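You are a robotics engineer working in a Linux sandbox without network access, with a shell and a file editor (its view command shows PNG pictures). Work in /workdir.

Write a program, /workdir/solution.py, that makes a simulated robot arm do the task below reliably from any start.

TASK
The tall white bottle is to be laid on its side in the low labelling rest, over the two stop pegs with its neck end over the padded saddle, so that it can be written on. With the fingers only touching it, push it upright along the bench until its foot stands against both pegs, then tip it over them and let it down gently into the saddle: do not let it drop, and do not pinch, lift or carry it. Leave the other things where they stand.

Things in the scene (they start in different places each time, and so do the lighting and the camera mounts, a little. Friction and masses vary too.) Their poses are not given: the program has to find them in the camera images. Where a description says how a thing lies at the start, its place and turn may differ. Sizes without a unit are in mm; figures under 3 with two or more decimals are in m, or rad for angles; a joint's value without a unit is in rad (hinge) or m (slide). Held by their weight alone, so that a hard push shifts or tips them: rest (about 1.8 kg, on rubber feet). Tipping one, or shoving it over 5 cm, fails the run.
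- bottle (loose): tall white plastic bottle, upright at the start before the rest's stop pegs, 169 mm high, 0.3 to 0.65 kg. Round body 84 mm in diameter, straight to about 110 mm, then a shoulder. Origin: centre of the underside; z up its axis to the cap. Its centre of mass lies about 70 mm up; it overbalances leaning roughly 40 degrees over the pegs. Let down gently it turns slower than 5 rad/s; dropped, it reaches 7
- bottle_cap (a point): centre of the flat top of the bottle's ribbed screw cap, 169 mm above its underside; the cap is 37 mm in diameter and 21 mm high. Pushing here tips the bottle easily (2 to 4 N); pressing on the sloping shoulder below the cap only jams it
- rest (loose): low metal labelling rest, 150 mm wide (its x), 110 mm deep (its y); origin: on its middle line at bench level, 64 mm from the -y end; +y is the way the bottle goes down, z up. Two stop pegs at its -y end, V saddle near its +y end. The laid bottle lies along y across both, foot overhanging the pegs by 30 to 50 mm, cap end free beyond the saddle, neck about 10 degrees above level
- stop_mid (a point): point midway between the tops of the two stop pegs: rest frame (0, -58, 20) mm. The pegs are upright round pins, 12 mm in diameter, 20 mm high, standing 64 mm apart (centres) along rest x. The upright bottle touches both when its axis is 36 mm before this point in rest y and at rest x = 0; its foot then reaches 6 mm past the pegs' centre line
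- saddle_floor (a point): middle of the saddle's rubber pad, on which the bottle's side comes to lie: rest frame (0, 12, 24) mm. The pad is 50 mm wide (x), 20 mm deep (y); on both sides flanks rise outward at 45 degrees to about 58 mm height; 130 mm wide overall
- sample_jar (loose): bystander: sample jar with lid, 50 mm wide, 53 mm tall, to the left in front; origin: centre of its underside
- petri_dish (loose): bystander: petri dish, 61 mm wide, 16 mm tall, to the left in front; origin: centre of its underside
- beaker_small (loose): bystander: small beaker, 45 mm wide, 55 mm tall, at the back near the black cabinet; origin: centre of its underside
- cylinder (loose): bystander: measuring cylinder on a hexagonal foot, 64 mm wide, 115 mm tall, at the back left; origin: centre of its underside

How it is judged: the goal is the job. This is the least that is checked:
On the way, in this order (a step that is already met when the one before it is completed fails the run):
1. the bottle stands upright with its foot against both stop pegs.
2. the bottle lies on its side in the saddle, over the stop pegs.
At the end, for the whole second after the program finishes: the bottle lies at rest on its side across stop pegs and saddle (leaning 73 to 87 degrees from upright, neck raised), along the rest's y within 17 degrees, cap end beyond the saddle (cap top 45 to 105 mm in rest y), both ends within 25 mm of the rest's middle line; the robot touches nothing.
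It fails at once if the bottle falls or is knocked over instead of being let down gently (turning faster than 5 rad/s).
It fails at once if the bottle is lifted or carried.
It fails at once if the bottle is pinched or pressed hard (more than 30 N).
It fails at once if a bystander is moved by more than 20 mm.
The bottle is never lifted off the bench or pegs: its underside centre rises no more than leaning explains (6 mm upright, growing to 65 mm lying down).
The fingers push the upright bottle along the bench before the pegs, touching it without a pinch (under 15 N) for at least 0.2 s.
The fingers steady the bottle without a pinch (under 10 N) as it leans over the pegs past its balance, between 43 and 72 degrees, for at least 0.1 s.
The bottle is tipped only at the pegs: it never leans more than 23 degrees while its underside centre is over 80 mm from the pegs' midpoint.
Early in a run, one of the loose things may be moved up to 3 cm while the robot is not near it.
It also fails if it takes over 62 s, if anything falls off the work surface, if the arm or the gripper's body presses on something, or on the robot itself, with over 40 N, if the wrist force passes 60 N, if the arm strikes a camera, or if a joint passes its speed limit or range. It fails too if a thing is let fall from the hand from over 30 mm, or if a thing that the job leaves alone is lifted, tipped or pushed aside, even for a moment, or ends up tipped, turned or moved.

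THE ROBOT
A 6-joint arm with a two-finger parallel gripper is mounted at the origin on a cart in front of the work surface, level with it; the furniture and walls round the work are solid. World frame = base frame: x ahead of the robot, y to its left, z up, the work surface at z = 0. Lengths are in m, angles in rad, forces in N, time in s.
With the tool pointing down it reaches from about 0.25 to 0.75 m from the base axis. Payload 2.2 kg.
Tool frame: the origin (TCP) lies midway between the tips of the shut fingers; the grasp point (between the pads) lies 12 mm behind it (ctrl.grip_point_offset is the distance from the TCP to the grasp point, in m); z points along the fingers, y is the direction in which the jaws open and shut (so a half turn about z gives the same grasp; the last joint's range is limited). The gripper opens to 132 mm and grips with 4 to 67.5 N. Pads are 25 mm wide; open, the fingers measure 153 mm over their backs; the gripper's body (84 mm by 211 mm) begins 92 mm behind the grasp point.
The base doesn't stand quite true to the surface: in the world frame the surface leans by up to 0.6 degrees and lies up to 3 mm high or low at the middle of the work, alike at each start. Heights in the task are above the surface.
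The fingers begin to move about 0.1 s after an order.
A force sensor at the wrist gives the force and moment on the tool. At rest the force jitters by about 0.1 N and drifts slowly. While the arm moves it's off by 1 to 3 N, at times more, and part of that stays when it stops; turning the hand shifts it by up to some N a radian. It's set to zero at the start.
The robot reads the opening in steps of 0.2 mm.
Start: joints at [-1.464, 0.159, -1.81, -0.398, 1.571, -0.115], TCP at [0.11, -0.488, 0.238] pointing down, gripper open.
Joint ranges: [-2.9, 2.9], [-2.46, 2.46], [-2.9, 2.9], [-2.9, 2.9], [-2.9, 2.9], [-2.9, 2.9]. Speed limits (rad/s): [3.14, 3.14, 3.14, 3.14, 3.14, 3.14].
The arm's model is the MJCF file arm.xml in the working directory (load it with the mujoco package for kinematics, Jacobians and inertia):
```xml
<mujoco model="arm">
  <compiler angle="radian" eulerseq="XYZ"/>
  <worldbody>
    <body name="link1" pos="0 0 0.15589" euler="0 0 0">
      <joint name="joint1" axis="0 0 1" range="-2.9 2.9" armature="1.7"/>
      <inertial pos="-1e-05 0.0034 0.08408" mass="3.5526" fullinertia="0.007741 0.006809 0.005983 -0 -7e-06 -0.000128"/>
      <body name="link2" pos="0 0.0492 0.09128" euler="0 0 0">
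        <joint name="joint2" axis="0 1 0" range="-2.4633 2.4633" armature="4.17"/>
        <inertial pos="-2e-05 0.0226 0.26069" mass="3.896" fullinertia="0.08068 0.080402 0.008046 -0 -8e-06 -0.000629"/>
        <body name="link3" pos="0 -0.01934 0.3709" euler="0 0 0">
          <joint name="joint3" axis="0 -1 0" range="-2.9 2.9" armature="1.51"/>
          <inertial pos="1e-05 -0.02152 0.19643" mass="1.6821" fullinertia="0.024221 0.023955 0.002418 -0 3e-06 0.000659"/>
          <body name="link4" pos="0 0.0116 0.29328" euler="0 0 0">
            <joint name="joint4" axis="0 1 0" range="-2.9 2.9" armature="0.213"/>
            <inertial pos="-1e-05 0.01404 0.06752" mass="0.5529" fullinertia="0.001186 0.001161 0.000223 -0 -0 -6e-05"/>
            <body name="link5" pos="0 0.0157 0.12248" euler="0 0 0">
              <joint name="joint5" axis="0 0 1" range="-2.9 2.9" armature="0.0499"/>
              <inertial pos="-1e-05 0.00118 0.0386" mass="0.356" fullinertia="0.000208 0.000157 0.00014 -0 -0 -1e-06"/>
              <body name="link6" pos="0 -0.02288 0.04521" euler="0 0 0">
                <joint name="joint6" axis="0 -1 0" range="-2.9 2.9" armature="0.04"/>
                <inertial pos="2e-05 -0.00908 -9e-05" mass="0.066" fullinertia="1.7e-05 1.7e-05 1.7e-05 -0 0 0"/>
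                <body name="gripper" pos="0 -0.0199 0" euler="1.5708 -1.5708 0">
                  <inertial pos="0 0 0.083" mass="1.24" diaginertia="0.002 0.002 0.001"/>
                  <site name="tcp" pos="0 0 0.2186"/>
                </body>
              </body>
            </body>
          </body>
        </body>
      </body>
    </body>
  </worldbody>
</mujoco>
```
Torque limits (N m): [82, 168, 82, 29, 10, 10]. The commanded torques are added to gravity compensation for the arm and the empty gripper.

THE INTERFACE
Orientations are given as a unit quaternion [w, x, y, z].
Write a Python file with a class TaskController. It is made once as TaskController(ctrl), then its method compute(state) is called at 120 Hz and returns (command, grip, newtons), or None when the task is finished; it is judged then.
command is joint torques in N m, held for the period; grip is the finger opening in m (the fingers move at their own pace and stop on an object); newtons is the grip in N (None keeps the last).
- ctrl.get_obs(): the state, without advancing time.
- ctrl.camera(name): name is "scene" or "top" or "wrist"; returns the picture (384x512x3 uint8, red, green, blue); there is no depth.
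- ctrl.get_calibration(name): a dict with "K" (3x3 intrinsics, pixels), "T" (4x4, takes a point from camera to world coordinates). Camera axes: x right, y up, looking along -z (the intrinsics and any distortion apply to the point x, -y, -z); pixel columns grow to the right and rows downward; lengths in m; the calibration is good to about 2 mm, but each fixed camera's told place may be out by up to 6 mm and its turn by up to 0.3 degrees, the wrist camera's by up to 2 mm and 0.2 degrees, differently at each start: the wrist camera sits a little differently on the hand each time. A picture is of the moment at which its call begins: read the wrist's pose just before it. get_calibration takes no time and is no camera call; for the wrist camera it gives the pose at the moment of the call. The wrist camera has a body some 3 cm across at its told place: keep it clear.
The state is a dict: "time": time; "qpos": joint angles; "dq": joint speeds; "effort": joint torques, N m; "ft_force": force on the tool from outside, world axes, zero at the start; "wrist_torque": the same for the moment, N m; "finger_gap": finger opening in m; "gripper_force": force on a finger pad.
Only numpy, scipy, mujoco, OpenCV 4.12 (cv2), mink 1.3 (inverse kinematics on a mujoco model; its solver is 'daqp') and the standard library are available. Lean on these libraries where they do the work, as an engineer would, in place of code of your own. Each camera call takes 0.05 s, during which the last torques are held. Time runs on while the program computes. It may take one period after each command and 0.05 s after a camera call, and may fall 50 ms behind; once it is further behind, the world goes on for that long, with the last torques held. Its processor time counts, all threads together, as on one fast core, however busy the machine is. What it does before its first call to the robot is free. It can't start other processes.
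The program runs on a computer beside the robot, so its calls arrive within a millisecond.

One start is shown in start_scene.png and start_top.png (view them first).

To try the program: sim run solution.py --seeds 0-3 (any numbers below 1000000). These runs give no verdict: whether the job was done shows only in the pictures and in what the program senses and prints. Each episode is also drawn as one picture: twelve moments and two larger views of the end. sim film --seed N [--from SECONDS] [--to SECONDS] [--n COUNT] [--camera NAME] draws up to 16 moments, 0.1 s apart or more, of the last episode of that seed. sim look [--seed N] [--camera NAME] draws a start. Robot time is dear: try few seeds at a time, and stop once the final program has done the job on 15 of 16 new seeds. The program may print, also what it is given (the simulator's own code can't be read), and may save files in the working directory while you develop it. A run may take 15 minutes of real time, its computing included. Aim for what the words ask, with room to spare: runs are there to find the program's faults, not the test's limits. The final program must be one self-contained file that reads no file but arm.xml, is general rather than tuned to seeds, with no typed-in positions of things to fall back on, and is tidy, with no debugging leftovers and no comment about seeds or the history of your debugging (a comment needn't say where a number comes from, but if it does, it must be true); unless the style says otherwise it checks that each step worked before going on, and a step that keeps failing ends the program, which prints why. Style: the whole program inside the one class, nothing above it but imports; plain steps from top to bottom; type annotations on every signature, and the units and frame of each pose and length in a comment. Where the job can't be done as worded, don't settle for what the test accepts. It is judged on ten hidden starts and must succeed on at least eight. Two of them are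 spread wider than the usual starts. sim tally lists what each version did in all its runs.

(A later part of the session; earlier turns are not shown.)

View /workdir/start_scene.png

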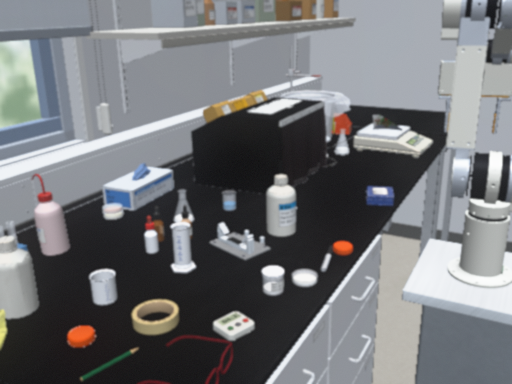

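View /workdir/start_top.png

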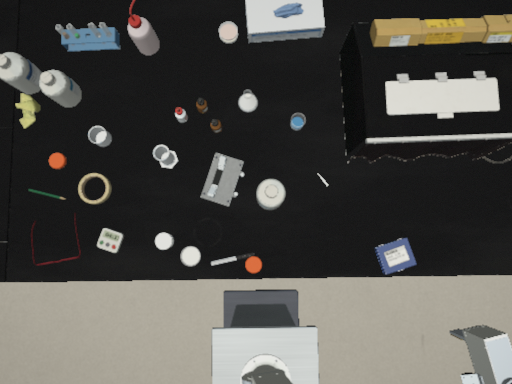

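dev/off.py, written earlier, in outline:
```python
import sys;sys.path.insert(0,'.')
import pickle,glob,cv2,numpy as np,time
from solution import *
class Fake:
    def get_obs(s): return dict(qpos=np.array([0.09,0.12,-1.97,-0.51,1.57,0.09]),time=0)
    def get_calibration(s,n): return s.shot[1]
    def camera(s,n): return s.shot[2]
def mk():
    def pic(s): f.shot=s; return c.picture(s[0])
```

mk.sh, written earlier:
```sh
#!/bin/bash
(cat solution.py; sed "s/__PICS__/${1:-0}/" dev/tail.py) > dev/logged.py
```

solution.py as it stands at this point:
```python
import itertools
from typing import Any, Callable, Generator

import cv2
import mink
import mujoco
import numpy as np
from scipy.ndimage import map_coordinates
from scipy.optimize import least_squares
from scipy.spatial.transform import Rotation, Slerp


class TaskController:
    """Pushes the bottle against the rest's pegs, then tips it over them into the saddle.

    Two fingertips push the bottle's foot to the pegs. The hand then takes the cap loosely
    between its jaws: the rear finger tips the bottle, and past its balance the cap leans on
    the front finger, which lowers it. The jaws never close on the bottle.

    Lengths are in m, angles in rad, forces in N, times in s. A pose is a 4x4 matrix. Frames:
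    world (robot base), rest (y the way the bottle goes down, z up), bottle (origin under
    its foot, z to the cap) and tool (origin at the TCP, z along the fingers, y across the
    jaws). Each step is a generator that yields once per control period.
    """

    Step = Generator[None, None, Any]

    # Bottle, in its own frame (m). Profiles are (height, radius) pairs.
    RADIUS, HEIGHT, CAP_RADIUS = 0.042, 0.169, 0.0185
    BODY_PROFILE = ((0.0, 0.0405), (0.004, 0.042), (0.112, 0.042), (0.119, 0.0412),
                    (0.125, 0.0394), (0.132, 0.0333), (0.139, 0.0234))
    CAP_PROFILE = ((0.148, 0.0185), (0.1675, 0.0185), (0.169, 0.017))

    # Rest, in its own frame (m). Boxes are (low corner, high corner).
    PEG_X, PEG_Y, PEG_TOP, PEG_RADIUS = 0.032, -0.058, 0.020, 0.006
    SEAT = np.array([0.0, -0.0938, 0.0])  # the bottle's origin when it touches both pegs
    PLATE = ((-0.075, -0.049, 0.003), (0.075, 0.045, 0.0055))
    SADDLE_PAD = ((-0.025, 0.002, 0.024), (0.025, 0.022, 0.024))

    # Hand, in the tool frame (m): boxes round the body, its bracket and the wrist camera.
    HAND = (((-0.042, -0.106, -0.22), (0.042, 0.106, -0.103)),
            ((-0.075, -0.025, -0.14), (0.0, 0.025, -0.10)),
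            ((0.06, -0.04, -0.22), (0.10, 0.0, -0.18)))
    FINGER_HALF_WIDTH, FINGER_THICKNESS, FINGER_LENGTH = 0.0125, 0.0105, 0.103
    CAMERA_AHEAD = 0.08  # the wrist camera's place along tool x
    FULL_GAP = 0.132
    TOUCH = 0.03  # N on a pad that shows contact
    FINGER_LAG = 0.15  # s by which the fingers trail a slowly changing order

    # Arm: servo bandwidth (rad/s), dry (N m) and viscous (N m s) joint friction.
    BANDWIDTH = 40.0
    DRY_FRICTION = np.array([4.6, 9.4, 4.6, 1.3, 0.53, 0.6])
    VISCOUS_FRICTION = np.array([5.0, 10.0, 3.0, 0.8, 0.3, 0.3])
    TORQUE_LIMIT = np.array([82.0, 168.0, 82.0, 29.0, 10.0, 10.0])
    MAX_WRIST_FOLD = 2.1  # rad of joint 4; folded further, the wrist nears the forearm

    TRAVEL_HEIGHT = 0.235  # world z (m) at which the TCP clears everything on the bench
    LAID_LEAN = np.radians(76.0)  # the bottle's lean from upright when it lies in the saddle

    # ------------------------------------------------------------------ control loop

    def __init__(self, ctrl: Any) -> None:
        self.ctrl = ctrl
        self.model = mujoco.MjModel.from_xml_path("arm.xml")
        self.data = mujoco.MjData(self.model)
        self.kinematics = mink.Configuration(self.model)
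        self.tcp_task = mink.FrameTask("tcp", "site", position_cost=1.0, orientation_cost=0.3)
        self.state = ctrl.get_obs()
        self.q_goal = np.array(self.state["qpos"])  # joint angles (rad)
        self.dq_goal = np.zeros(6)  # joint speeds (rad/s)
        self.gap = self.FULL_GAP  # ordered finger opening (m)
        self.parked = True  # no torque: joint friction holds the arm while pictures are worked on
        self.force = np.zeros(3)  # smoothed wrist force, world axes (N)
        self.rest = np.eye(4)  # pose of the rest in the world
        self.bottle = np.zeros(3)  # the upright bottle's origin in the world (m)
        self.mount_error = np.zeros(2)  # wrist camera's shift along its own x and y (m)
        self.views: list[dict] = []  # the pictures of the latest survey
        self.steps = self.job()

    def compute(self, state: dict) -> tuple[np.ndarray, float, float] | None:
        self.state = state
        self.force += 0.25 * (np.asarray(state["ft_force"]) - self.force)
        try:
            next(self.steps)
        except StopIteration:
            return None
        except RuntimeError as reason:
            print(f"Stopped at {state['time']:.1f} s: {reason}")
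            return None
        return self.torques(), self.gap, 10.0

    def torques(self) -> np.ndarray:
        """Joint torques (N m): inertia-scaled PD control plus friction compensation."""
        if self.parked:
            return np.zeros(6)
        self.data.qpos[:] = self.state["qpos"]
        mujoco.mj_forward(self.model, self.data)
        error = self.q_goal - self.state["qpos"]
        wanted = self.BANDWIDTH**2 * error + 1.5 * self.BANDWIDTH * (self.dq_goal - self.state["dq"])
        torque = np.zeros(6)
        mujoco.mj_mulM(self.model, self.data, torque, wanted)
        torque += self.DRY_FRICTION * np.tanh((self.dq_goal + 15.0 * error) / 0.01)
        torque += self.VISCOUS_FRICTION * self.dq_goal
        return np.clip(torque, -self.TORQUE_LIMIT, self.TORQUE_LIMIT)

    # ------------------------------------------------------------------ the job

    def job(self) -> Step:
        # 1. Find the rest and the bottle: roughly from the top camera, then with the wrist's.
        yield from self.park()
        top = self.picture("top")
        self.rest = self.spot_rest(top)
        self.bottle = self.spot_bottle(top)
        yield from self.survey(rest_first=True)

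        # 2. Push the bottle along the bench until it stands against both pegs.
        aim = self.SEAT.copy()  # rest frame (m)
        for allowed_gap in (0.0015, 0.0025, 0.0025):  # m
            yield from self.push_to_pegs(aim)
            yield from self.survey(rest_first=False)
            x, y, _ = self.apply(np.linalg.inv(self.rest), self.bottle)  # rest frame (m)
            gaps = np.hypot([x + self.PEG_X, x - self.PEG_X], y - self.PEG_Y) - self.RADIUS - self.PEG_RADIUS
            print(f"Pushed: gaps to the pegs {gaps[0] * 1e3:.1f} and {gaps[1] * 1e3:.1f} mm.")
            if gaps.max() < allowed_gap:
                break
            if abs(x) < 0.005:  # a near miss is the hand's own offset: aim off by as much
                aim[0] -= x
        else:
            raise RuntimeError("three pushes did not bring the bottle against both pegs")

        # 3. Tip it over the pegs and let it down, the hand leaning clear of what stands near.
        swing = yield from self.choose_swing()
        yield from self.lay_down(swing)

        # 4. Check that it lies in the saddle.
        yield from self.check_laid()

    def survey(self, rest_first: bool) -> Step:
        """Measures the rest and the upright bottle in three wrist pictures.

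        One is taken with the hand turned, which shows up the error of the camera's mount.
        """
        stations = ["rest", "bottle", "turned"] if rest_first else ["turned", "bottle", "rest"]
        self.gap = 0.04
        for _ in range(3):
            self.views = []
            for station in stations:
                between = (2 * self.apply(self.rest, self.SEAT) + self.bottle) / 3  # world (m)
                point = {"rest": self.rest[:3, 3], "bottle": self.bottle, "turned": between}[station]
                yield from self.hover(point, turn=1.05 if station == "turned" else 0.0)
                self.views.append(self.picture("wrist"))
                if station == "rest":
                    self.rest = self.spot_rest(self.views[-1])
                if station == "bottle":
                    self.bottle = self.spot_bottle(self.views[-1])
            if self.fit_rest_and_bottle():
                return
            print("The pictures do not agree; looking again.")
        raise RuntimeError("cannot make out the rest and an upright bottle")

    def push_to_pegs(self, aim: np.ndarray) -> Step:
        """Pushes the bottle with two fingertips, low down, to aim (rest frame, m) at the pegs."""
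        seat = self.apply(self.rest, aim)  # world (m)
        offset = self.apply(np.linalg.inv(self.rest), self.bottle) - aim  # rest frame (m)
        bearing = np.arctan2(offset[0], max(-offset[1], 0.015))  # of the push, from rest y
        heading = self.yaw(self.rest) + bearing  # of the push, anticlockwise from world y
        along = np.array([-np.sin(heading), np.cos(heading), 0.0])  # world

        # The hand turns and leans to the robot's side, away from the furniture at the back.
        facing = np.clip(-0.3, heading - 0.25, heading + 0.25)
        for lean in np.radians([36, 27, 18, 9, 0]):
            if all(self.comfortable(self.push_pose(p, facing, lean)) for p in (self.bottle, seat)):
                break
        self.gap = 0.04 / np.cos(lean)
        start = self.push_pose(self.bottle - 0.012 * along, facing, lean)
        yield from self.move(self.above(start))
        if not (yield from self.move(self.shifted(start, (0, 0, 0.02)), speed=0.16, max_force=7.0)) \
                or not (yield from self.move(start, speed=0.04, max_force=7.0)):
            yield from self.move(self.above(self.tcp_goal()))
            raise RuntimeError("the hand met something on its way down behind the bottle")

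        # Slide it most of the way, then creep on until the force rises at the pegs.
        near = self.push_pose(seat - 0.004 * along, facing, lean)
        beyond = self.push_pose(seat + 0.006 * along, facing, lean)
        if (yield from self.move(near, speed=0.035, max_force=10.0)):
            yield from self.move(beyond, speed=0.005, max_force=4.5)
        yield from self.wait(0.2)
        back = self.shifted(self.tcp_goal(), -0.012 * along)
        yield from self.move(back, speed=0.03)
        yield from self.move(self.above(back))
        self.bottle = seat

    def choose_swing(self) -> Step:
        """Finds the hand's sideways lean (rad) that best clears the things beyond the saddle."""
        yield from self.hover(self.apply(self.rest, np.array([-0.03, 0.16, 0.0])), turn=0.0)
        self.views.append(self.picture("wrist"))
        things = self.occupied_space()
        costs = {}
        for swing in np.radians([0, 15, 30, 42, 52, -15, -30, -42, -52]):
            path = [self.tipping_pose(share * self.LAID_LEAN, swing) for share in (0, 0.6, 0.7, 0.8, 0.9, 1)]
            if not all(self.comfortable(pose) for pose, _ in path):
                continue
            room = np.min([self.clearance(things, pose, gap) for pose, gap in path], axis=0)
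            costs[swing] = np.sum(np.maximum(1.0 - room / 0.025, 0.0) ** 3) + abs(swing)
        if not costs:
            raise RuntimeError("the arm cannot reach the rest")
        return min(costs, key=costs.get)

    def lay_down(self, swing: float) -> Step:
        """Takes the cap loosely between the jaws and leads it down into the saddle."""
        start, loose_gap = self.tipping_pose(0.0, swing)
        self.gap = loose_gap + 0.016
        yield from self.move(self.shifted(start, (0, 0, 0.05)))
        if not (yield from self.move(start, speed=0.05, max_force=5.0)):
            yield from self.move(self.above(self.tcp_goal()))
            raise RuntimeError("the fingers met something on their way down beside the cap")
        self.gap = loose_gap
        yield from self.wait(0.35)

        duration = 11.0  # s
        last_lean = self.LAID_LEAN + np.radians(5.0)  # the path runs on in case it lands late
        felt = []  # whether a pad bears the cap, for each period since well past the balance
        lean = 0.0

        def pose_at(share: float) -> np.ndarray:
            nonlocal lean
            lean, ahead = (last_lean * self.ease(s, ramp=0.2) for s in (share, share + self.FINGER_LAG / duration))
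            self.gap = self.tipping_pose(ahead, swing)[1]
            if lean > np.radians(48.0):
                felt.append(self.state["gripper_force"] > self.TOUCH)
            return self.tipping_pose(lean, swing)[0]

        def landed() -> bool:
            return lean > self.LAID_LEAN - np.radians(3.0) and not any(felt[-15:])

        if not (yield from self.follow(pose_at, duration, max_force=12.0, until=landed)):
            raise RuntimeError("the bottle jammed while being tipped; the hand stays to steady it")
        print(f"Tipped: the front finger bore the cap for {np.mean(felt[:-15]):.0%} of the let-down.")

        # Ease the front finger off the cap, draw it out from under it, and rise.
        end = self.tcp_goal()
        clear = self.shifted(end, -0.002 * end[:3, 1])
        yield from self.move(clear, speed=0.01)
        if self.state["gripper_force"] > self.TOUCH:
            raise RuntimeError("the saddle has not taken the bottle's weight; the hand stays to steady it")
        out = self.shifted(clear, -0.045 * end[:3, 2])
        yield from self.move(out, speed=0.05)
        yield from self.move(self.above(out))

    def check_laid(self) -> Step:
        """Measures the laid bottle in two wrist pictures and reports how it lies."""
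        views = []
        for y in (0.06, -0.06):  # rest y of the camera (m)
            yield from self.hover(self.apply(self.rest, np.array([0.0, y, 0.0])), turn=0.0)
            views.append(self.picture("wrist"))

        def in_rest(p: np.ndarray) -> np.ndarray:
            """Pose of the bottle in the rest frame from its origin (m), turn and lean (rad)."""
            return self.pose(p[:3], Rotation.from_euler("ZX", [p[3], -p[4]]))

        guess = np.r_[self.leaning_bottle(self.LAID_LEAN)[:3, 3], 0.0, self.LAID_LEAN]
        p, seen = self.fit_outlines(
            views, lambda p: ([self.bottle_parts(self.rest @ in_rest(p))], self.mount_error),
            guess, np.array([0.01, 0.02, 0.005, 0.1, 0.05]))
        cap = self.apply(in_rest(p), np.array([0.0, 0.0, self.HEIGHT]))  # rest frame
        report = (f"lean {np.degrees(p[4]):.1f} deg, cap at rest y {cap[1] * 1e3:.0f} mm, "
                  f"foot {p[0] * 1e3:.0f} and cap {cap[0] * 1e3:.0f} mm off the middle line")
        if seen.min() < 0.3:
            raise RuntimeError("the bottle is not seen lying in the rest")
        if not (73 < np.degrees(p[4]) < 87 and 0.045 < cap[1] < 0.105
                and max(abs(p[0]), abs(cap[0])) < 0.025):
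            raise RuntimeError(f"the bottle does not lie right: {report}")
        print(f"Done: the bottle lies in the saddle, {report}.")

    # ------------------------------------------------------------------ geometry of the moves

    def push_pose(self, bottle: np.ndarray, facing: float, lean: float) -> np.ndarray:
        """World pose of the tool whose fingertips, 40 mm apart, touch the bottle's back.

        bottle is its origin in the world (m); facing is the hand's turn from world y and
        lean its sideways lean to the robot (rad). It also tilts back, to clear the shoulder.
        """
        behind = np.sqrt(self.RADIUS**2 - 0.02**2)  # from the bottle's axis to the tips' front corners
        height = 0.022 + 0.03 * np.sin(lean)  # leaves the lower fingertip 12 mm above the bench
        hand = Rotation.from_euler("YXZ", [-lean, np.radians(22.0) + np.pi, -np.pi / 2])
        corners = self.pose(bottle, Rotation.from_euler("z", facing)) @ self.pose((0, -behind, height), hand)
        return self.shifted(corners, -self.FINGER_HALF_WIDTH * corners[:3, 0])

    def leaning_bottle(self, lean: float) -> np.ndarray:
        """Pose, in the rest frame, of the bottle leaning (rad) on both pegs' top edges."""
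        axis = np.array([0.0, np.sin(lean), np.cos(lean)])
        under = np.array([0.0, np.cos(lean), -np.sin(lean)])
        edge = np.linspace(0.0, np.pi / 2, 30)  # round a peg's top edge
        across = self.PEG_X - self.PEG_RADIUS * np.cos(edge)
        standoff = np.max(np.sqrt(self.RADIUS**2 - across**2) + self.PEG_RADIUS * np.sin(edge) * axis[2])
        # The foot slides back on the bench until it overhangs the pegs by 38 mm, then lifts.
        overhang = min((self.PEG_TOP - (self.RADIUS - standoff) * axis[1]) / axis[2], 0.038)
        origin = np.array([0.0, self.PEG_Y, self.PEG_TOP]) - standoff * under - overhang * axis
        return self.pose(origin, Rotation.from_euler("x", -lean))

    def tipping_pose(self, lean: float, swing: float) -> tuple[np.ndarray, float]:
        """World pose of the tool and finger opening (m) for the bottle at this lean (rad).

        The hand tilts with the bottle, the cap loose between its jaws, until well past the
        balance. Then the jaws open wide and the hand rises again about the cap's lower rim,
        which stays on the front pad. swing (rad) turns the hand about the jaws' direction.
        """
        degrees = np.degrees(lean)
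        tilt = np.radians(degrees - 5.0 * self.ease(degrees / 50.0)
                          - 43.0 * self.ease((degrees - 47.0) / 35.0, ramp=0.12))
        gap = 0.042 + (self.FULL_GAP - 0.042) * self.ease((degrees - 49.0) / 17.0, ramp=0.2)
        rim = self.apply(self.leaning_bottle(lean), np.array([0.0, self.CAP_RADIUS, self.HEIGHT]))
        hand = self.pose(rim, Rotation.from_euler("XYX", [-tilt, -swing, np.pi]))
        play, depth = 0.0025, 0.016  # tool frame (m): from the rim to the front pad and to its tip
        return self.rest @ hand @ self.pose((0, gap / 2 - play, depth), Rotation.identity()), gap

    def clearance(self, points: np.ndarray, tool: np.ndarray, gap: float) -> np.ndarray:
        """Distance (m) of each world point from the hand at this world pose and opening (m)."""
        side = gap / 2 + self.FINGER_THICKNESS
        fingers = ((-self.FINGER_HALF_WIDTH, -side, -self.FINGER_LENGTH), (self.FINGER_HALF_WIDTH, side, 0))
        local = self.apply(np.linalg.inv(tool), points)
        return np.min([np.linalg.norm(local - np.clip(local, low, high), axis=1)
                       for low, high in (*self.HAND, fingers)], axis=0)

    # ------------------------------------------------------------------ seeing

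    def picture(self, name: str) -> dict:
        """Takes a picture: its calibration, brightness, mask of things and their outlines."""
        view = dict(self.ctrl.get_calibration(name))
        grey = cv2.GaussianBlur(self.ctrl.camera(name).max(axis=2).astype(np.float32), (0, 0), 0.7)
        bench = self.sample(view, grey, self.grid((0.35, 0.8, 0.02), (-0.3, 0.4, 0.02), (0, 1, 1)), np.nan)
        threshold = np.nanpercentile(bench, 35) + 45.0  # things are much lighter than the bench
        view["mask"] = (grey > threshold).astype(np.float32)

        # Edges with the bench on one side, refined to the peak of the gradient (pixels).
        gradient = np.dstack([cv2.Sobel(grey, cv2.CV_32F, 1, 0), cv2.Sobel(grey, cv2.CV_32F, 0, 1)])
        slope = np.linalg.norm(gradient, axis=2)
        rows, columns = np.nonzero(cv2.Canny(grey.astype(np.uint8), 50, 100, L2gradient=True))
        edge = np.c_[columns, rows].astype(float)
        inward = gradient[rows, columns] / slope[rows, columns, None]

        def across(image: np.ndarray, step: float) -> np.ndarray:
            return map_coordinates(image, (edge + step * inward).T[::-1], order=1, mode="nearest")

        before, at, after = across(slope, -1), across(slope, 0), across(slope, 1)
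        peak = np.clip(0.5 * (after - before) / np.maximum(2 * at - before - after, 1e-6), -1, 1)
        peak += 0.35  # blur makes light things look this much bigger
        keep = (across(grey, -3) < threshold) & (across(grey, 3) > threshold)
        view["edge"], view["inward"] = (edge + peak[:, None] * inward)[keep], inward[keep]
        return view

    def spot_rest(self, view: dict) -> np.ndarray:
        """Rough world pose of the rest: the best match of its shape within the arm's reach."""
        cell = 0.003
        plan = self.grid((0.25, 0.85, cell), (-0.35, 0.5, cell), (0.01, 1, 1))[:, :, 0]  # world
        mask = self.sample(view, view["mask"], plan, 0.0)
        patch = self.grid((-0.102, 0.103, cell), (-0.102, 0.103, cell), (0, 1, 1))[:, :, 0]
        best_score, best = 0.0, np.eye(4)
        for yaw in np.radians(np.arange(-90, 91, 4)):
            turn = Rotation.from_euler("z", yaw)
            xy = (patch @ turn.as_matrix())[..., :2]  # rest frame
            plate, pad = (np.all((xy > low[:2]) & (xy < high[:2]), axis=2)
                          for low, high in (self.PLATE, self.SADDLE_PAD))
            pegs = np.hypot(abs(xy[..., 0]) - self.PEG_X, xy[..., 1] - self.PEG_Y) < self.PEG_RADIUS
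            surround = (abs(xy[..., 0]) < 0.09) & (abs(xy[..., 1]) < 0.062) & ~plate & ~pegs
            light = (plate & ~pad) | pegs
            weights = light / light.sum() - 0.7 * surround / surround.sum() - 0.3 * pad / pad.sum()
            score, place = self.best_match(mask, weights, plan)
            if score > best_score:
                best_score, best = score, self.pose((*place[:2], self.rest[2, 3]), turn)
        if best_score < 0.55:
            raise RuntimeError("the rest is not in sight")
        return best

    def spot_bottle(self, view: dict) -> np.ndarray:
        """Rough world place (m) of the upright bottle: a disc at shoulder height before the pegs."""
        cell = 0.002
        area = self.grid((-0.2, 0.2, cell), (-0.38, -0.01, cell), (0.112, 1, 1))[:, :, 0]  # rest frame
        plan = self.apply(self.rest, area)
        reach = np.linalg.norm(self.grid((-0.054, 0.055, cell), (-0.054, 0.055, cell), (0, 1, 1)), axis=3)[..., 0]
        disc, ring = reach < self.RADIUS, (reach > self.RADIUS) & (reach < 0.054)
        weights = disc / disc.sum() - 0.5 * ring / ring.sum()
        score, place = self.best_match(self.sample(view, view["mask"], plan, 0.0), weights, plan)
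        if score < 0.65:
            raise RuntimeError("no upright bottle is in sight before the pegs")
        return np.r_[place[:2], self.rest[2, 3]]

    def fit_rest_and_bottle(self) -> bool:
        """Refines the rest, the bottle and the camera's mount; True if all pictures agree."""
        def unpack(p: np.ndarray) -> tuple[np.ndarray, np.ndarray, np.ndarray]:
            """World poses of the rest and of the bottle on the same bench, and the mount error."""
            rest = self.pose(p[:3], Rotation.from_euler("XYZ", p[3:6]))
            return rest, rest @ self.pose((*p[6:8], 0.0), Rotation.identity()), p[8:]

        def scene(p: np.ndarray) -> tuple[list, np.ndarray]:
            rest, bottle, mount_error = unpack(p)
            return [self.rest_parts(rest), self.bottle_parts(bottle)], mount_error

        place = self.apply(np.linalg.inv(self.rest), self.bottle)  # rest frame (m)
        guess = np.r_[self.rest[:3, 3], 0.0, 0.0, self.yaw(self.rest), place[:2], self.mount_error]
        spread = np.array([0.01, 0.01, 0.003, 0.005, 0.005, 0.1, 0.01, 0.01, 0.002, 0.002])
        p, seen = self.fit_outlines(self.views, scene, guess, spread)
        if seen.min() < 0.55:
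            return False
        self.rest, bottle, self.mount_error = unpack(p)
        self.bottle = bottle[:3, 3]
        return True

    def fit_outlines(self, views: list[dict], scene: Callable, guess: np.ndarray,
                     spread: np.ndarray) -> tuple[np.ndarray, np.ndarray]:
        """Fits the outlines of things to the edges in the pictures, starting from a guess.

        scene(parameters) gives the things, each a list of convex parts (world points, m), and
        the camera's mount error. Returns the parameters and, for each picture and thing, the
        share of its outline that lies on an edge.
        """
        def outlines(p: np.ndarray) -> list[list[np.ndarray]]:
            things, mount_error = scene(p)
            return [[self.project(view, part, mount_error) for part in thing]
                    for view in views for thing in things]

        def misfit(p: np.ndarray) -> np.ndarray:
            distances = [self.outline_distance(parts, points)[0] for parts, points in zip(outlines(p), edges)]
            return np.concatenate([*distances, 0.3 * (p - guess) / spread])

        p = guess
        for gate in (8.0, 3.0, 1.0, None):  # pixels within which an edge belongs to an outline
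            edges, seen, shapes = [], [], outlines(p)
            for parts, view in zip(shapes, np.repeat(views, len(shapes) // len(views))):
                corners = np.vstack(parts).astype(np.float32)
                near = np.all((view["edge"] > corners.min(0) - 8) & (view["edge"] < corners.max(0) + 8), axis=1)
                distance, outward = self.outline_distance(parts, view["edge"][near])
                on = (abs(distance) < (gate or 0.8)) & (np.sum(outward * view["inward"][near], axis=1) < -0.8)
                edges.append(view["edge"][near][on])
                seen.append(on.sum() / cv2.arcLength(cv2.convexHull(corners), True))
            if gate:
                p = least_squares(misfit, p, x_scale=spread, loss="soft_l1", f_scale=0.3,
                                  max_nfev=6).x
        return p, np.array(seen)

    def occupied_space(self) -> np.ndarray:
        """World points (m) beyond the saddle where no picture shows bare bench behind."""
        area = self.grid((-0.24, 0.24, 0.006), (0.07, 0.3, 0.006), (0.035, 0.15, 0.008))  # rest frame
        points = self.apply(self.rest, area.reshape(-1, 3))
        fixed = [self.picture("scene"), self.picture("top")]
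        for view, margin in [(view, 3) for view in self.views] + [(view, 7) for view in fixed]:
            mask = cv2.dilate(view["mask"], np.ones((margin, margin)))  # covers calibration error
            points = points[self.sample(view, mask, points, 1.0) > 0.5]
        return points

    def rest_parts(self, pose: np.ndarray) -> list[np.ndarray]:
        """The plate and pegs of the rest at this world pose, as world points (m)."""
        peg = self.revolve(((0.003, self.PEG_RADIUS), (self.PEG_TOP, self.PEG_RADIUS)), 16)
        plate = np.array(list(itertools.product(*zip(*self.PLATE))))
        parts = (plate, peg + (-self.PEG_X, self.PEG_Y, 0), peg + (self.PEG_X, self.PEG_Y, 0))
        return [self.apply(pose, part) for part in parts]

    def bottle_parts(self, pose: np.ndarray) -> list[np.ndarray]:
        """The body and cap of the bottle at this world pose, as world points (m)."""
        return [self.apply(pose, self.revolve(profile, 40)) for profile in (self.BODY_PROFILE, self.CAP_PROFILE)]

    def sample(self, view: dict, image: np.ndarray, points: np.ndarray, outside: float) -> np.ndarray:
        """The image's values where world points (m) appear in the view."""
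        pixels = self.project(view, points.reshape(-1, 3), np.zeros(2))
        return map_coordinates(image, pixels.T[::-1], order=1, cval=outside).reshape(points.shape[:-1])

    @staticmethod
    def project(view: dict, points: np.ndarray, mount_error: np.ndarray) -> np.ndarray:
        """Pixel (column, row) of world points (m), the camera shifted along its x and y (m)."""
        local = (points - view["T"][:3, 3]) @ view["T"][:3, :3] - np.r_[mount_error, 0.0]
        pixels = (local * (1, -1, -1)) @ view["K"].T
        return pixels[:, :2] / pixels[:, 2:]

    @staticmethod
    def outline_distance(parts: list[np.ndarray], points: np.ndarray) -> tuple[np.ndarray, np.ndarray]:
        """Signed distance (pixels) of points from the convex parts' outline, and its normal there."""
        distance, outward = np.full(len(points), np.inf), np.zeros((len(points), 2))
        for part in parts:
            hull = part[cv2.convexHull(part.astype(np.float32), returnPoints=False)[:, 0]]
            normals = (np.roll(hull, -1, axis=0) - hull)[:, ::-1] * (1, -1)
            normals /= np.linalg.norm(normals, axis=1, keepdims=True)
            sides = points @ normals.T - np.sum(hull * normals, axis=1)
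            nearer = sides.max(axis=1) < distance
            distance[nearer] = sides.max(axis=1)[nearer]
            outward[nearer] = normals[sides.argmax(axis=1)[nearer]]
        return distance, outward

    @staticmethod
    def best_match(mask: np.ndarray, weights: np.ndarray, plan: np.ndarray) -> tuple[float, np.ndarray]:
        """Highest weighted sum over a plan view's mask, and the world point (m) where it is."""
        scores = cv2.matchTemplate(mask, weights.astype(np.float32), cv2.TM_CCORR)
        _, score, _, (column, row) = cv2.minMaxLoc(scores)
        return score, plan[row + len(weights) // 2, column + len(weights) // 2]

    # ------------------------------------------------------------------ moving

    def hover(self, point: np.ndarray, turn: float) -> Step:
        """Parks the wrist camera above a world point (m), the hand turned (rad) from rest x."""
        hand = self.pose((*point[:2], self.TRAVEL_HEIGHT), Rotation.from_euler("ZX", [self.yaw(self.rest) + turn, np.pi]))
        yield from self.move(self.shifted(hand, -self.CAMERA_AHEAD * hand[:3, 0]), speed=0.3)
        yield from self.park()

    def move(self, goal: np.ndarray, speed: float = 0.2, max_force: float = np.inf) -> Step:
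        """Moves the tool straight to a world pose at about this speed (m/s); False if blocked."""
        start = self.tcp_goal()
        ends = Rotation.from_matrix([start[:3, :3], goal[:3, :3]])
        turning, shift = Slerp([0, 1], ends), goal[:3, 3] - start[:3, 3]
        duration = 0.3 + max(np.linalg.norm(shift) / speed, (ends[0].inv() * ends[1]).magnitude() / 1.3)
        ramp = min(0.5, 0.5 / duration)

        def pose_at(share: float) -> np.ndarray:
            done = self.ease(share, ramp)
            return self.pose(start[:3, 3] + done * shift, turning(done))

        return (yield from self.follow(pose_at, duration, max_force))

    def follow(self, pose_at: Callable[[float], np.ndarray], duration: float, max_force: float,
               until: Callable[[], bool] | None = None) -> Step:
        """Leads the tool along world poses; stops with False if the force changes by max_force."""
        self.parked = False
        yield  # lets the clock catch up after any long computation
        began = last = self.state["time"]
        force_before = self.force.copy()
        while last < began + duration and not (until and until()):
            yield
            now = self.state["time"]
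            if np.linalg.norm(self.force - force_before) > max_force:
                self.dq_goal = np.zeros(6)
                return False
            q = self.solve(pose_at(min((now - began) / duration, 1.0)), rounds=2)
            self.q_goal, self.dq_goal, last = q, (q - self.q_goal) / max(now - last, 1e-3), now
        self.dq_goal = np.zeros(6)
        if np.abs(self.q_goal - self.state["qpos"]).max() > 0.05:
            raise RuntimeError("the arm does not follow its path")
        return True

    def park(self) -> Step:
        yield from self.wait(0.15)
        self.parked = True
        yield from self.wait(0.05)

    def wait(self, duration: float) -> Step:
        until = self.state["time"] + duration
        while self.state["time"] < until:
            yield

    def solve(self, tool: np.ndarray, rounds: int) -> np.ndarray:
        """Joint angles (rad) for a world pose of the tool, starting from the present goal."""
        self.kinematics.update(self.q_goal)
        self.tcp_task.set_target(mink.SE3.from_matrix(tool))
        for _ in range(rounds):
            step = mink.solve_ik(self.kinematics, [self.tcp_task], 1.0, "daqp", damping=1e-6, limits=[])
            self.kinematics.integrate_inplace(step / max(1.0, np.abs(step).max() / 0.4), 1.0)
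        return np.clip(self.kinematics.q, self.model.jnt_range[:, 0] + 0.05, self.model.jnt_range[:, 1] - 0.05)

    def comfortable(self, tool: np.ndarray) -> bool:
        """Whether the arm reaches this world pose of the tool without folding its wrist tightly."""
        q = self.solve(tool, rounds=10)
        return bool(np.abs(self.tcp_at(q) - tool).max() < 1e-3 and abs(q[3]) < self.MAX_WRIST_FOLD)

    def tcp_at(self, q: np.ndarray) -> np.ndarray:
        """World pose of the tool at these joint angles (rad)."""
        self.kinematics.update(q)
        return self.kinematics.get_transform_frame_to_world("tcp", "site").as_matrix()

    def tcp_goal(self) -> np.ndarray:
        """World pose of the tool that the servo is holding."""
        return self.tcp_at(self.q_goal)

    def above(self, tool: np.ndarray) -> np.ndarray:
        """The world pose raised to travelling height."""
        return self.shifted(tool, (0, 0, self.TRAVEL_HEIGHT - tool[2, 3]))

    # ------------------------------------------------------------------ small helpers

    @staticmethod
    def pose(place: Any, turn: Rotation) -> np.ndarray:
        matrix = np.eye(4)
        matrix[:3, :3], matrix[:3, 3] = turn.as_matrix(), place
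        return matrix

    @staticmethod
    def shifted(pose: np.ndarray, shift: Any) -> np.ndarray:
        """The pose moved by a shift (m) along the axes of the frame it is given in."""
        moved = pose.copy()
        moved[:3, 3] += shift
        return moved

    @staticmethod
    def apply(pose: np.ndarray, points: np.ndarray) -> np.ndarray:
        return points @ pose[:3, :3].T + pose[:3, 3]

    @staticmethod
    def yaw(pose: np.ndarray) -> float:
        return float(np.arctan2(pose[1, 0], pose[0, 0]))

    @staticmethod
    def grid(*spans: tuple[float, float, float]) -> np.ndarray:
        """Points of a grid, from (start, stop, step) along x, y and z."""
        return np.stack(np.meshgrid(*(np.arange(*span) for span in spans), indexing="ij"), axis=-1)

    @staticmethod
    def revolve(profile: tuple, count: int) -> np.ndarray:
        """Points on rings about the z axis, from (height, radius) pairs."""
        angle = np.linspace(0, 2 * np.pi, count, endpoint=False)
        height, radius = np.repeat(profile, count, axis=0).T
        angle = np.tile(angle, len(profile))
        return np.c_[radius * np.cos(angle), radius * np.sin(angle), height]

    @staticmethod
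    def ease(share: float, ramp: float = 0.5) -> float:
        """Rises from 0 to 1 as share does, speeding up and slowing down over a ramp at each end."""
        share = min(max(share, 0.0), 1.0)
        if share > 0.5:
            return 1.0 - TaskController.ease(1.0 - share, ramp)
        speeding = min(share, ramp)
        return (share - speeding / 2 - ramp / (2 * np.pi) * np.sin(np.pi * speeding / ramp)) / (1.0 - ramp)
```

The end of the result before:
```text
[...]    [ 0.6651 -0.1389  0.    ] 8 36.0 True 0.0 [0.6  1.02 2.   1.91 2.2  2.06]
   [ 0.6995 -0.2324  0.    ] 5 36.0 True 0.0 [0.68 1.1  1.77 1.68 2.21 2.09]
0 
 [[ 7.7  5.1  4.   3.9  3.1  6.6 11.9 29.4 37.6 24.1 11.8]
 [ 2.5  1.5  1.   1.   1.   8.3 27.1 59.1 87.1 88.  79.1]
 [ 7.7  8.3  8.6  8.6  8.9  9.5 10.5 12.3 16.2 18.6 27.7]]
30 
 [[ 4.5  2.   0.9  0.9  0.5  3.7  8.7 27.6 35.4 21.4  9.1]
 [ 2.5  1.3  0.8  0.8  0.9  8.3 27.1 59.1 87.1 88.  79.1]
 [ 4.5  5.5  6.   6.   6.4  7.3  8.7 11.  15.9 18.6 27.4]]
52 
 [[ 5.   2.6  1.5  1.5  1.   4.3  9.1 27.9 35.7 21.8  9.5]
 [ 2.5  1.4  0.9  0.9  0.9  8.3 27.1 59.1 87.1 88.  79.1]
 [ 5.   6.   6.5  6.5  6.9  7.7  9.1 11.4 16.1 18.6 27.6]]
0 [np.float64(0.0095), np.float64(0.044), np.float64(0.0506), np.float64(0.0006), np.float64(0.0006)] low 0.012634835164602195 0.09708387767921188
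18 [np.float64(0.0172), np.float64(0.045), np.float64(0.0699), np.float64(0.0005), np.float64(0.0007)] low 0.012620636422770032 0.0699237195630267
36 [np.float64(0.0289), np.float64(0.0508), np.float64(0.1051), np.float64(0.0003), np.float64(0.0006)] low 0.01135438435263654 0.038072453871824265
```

```bash
cd /workdir; for s in $(seq 36 75); do sim look --seed $s --camera top >/dev/null; done; cat > dev/dist.py <<'E'
from off import *
sh,log=pickle.load(open(glob.glob('data/p1*')[0],'rb'));c,pic=mk()
ref=cv2.imread('pics/look_1.png',0);sift=cv2.SIFT_create();k0,d0=sift.detectAndCompute(ref,None);out=[]
for seed in range(76):
    im=cv2.imread(f'pics/look_{seed+1 if seed<6 else seed+3}.png');k,d=sift.detectAndCompute(cv2.cvtColor(im,cv2.COLOR_BGR2GRAY),None)
    M=[a for a,b in cv2.BFMatcher().knnMatch(d,d0,2) if a.distance<.75*b.distance and k[a.queryIdx].pt[1]<275]
    H,_=cv2.estimateAffinePartial2D(np.array([k[m.queryIdx].pt for m in M]),np.array([k0[m.trainIdx].pt for m in M]),ransacReprojThreshold=1.5)
    v=pic(('top',sh[0][1],cv2.warpAffine(im,H,(512,384))[...,::-1]));c.rest=np.eye(4)
    sc=[];bm=c.best_match;c.best_match=lambda *a:(sc.append(bm(*a)[0]),bm(*a))[1]
    c.rest=c.spot_rest(v);b=c.spot_bottle(v);del c.best_match;o=c.apply(np.linalg.inv(c.rest),b)-c.SEAT
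    out.append(np.r_[seed,c.rest[:2,3],np.degrees(c.yaw(c.rest)),b[:2],o[:2],max(sc[:-1]),sc[-1]])
out=np.array(out);np.save('data/dist.npy',out);print(out.min(0),out.max(0),sep='\n');print(np.corrcoef(out[:,1:8].T).round(2));print(out[np.argsort(out[:,5])][:16])
E
python dev/dist.py
```

```text
[  0.       0.463   -0.074  -22.       0.4499  -0.2696  -0.022   -0.1142   0.6788   0.7908]
[75.      0.673   0.235   6.      0.695   0.087   0.03   -0.0602  0.8095  0.941 ]
[[ 1.   -0.13 -0.14  0.83 -0.15 -0.07 -0.2 ]
 [-0.13  1.   -0.08 -0.21  0.98 -0.21  0.2 ]
 [-0.14 -0.08  1.    0.39 -0.13 -0.08 -0.1 ]
 [ 0.83 -0.21  0.39  1.   -0.25  0.13 -0.2 ]
 [-0.15  0.98 -0.13 -0.25  1.   -0.22  0.4 ]
 [-0.07 -0.21 -0.08  0.13 -0.22  1.   -0.02]
 [-0.2   0.2  -0.1  -0.2   0.4  -0.02  1.  ]]
[[ 43.       0.562   -0.074    2.       0.5768  -0.2696   0.008   -0.1022   0.7641   0.8101]
 [ 51.       0.535   -0.041  -18.       0.4941  -0.2317   0.02    -0.1002   0.7802   0.8152]
 [ 14.       0.475   -0.044    6.       0.4942  -0.227    0.      -0.0902   0.7496   0.8149]
 [ 37.       0.616   -0.023   -2.       0.6094  -0.2109   0.      -0.0942   0.7705   0.8025]
 [ 27.       0.574   -0.035  -14.       0.5586  -0.2043   0.026   -0.0742   0.7543   0.8016]
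 [ 75.       0.502   -0.032   -2.       0.5181  -0.2027   0.022   -0.0762   0.7638   0.8271]
 [  2.       0.568   -0.035  -22.       0.5136  -0.1964   0.01    -0.0762   0.7851   0.8147]
 [ 35.       0.613    0.016    6.       0.6208  -0.1923  -0.014   -0.1142   0.8095   0.818 ]
 [ 10.       0.526   -0.002  -18.       0.4648  -0.1903   0.      -0.1042   0.7692   0.8268]
 [ 38.       0.58     0.022   -6.       0.5883  -0.186    0.03    -0.1122   0.7818   0.811 ]
 [ 26.       0.562   -0.005   -2.       0.5757  -0.1856   0.02    -0.0862   0.7582   0.814 ]
 [ 72.       0.673   -0.002  -18.       0.6206  -0.1827   0.006   -0.0942   0.7814   0.8153]
 [ 64.       0.655    0.022  -14.       0.6231  -0.1803   0.018   -0.1102   0.7448   0.806 ]
 [ 57.       0.592    0.016  -14.       0.5475  -0.179    0.004   -0.1062   0.746    0.7944]
 [ 46.       0.598    0.034   -6.       0.6045  -0.1718   0.028   -0.1102   0.7425   0.8178]
 [ 58.       0.607    0.028  -18.       0.5667  -0.1671   0.022   -0.1042   0.7775   0.8328]]
```

```bash
cd /workdir; python - <<'E'
s=open('solution.py').read()
def rep(a,b):
    global s
    assert s.count(a)==1,(s.count(a),a); s=s.replace(a,b)
def between(a,b,new):
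    global s
    i=s.index(a);j=s.index(b,i);s=s[:i]+new+s[j:]
rep("degrees - 5.0 * self.ease","degrees - 3.0 * self.ease")
rep("- 43.0 * self.ease","- 45.0 * self.ease")
rep('''        play, depth = 0.0025, 0.016  # tool frame (m): from the rim to the front pad and to its tip
''','''        play = 0.0025  # from the rim to the front pad (m)
        depth = 0.0135 if swing else 0.016  # from the rim to the fingertip (m); swung, a corner dips
''')
between("        # The hand turns and leans","        start = self.push_pose",'''        facing, lean = self.choose_push_stance(seat, heading)
        self.gap = self.CRADLE / np.cos(lean)
''')
rep('''    def choose_swing(''','''    def choose_push_stance(self, seat: np.ndarray, heading: float) -> tuple[float, float]:
        """The hand's facing and lean (rad) for a push to seat (world, m) along heading (rad).

        It keeps as far to the robot's side as the arm allows, because the black furniture at
        the back cannot be told from the bench. A short push is made squarely from behind.
        """
        slack = min(0.42, 8.0 * np.linalg.norm(seat - self.bottle))  # the bottle stays cradled
        for facing, lean in ((-0.45, 0.58), (-0.45, 0.45), (-0.35, 0.3), (-0.2, 0.15), (0.0, 0.0), (0.4, 0.0)):
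            facing = np.clip(facing, heading - slack, heading + slack)
            if all(self.comfortable(self.push_pose(place, facing, lean)) for place in (self.bottle, seat)):
                return facing, lean
        raise RuntimeError("the arm cannot reach behind the bottle")

    def choose_swing(''')
rep("fingertips, 40 mm apart, touch","two fingertips touch")
rep("self.RADIUS**2 - 0.02**2)  # from the bottle's axis to the tips' front corners","self.RADIUS**2 - self.CRADLE**2 / 4)  # from its axis to the tips' front corners")
rep("height = 0.022 + 0.03 * np.sin(lean)","height = 0.022 + 0.036 * np.sin(lean)")
rep('''    TOUCH =''','''    CRADLE = 0.048  # level distance between the fingertips when they push the bottle
    TOUCH =''')
rep('''abs(q[3]) < self.MAX_WRIST_FOLD)''','''np.all(abs(q[2:4]) < self.MAX_FOLD))''')
rep("without folding its wrist tightly","without folding up tightly")
rep("MAX_WRIST_FOLD = 2.1  # rad of joint 4; folded further, the wrist nears the forearm","MAX_FOLD = (2.7, 2.1)  # rad of joints 3 and 4; folded further, the arm nears itself")
open('solution.py','w').write(s)
E
cat > dev/mc2.py <<'E'
from off import *
c,pic=mk();rng=np.random.default_rng(0)
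cab=np.vstack([c.grid((.665,.666,1),(-.5,-.267,.004),(0,.26,.005)).reshape(-1,3),c.grid((.665,.8,.004),(-.268,-.267,1),(0,.26,.005)).reshape(-1,3)])
def push(rest,off):
    c.rest=rest;b=c.bottle=c.apply(rest,c.SEAT+off);seat=c.apply(rest,c.SEAT);h=c.yaw(rest)+np.arctan2(off[0],-off[1]);al=np.array([-np.sin(h),np.cos(h),0])
    try: f,lean=c.choose_push_stance(seat,h)
    except RuntimeError: return b,np.degrees(h),-1,-1,np.zeros(6),0
    P=c.push_pose(b-.012*al,f,lean);g=c.CRADLE/np.cos(lean)
    qs=np.array([c.solve(c.shifted(p,(0,0,z)),15) for p in (P,c.push_pose(seat,f,lean)) for z in (0,.1,.2)])
    return b,np.degrees(h).round(),np.degrees(lean).round(),round(c.clearance(cab,P,g).min()*1e3,1),np.abs(qs).max(0).round(2),c.comfortable(c.tipping_pose(0,0)[0]) and c.comfortable(c.tipping_pose(1.3,0)[0])
for r in np.load('data/dist.npy'):
    o=push(c.pose((*r[1:3],0),Rotation.from_euler('z',r[3],degrees=True)),np.r_[r[6:8],0])
    if o[3]<35 or o[4][2]>2.55 or not o[5]:print(r[0],*o)
for w in (1,1.3):
    res=[]
    for i in range(400):
        u=rng.uniform(-1,1,5)*w
        res.append(push(c.pose((.57+.1*u[0],.09+.14*u[1],0),Rotation.from_euler('z',-.14+.25*u[2])),np.array([.024*u[3],-.087-.027*u[4],0])))
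    cl=np.array([r[3] for r in res]);print(w,'hit',np.mean(cl==0),'<10',np.mean(cl<10),'notok',np.mean(cl<0),'tip notok',np.mean([not r[5] for r in res]),'qmax',np.max([r[4] for r in res],0))
    for r in res:
        if r[3]<1:print('  ',*r)
E
python dev/mc2.py; dev/mk.sh 0; sim run dev/logged.py --seeds 35
```

```text
35.0 [ 0.6208 -0.1923  0.    ] -1.0 26.0 19.3 [0.66 0.93 2.08 1.86 2.04 1.8 ] True
41.0 [ 0.695  -0.1471  0.    ] 11.0 33.0 0.0 [0.56 1.04 1.9  1.82 2.11 1.89] True
64.0 [ 0.6231 -0.1803  0.    ] -5.0 26.0 21.5 [0.64 0.94 2.06 1.86 2.03 1.76] True
69.0 [ 0.6397 -0.1331  0.    ] -3.0 33.0 33.8 [0.56 1.03 2.09 2.09 2.01 1.67] True
1 hit 0.0125 <10 0.0275 notok 0.0 tip notok 0.0 qmax [0.96 1.06 2.67 2.1  2.23 2.3 ]
   [ 0.6991 -0.2038  0.    ] 16.0 33.0 0.0 [0.64 1.06 1.82 1.64 2.18 2.07] True
   [ 0.6522 -0.2366  0.    ] -1.0 33.0 0.2 [0.7  1.03 1.97 1.93 2.09 1.82] True
   [ 0.663  -0.1908  0.    ] -1.0 33.0 0.0 [0.62 1.03 1.95 1.92 2.05 1.75] True
   [ 0.6569 -0.1881  0.    ] 14.0 33.0 0.0 [0.66 1.   1.92 1.7  2.18 2.07] True
   [ 0.6816 -0.2306  0.    ] 8.0 33.0 0.0 [0.68 1.05 1.88 1.76 2.14 1.97] True
   [ 0.6435 -0.1924  0.    ] 14.0 33.0 0.0 [0.68 0.98 2.04 1.82 2.18 2.08] True
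1.3 hit 0.05 <10 0.065 notok 0.0 tip notok 0.01 qmax [1.09 1.1  2.68 2.1  2.25 2.51]
   [ 0.7003 -0.2218  0.    ] -6.0 33.0 0.0 [0.63 1.08 1.74 1.75 2.05 1.74] True
   [ 0.6708 -0.2066  0.    ] -16.0 33.0 0.0 [0.64 1.05 1.84 1.85 2.05 1.75] True
   [ 0.6878 -0.1994  0.    ] -0.0 33.0 0.0 [0.61 1.06 1.84 1.83 2.05 1.75] True
   [ 0.673  -0.2025  0.    ] 19.0 33.0 0.0 [0.66 1.02 1.88 1.6  2.2  2.17] True
   [ 0.6781 -0.2056  0.    ] 13.0 33.0 0.0 [0.66 1.03 1.92 1.75 2.17 2.04] True
   [ 0.6566 -0.1717  0.    ] 6.0 33.0 0.0 [0.62 1.01 2.05 1.98 2.11 1.87] True
   [ 0.6941 -0.285   0.    ] 2.0 33.0 0.0 [0.72 1.1  1.77 1.72 2.12 1.9 ] True
   [ 0.6599 -0.2343  0.    ] 9.0 33.0 0.0 [0.71 1.02 1.92 1.75 2.16 2.02] True
   [ 0.6494 -0.177   0.    ] 13.0 33.0 0.0 [0.65 0.99 1.96 1.75 2.16 2.03] True
   [ 0.6506 -0.2664  0.    ] 2.0 33.0 0.0 [0.75 1.03 1.95 1.86 2.13 1.92] True
   [ 0.6999 -0.1504  0.    ] -4.0 33.0 0.0 [0.53 1.06 1.84 1.87 2.   1.64] True
   [ 0.6578 -0.2057  0.    ] 1.0 33.0 0.0 [0.66 1.02 1.97 1.92 2.09 1.82] True
   [ 0.6976 -0.2565  0.    ] -1.0 33.0 0.0 [0.68 1.09 1.79 1.8  2.07 1.79] True
   [ 0.6708 -0.1769  0.    ] -2.0 33.0 0.0 [0.59 1.04 1.93 1.91 2.03 1.7 ] True
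   [ 0.6874 -0.2002  0.    ] 17.0 33.0 0.0 [0.65 1.04 1.79 1.56 2.19 2.11] True
   [ 0.6569 -0.1249  0.    ] 11.0 33.0 0.0 [0.56 0.99 1.99 1.86 2.12 1.9 ] True
   [ 0.6833 -0.1184  0.    ] 7.0 33.0 0.0 [0.52 1.03 1.92 1.88 2.07 1.78] True
   [ 0.6898 -0.2634  0.    ] 6.0 33.0 0.0 [0.71 1.08 1.77 1.67 2.15 1.97] True
   [ 0.6518 -0.2598  0.    ] 0.0 33.0 0.0 [0.73 1.03 1.95 1.88 2.11 1.88] True
   [ 0.6953 -0.204   0.    ] 26.0 33.0 0.0 [0.65 1.06 1.69 1.33 2.23 2.3 ] True
   [ 0.6427 -0.2609  0.    ] 7.0 33.0 0.8 [0.76 1.01 1.95 1.77 2.16 2.03] True
seed 35: ran (50.98 s, 0.67 s of it while the program computed)
  peaks (forces smoothed over 0.04 s; joint_speed as a share of its limit): {'wrist_N': 6.43, 'joint_speed': 0.81}
  printed:
    [5.5] fit [ 0.6084  0.0187 -0.0003  0.0045 -0.0012  0.123  -0.0162 -0.2059  0.0005  0.0003] [1.04 1.13 0.86 1.18 1.07 1.11]
    [5.5] push from [-0.0162 -0.1121  0.    ]
    [14.0] creep ended False short by 0.0041
    [16.2] pushed [-25.  26.]
    [19.4] fit [ 0.6082  0.0186 -0.001   0.001  -0.0006  0.123  -0.0013 -0.0955  0.0004  0.0001] [1.07 0.88 0.8  0.89 0.91 0.95]
    Pushed: gaps to the pegs 0.5 and 2.1 mm.
    [19.4] push from [-0.0013 -0.0017  0.    ]
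    [25.3] creep ended False short by 0.0045
    [27.6] pushed [-4. 33.]
    [30.9] fit [ 0.6083  0.0185 -0.0009 -0.0001  0.0004  0.1228 -0.0014 -0.0955  0.0004  0.0001] [1.06 0.87 0.81 0.89 0.91 0.94]
    Pushed: gaps to the pegs 0.4 and 2.2 mm.
    [32.3] swing 0.0 voxels 3513 room 0.0623
    Tipped: the front finger bore the cap for 100% of the let-down.
    [49.6] fit [ 0.0014 -0.1012  0.0411  0.0156  1.2863] [0.67 0.64]
    Done: the bottle lies in the saddle, lean 73.7 deg, cap at rest y 61 mm, foot 1 and cap -1 mm off the middle line.
    saved r_608_18
seed 35 drawn, picture: /workdir/pics/film_6_35.png
1 run
```

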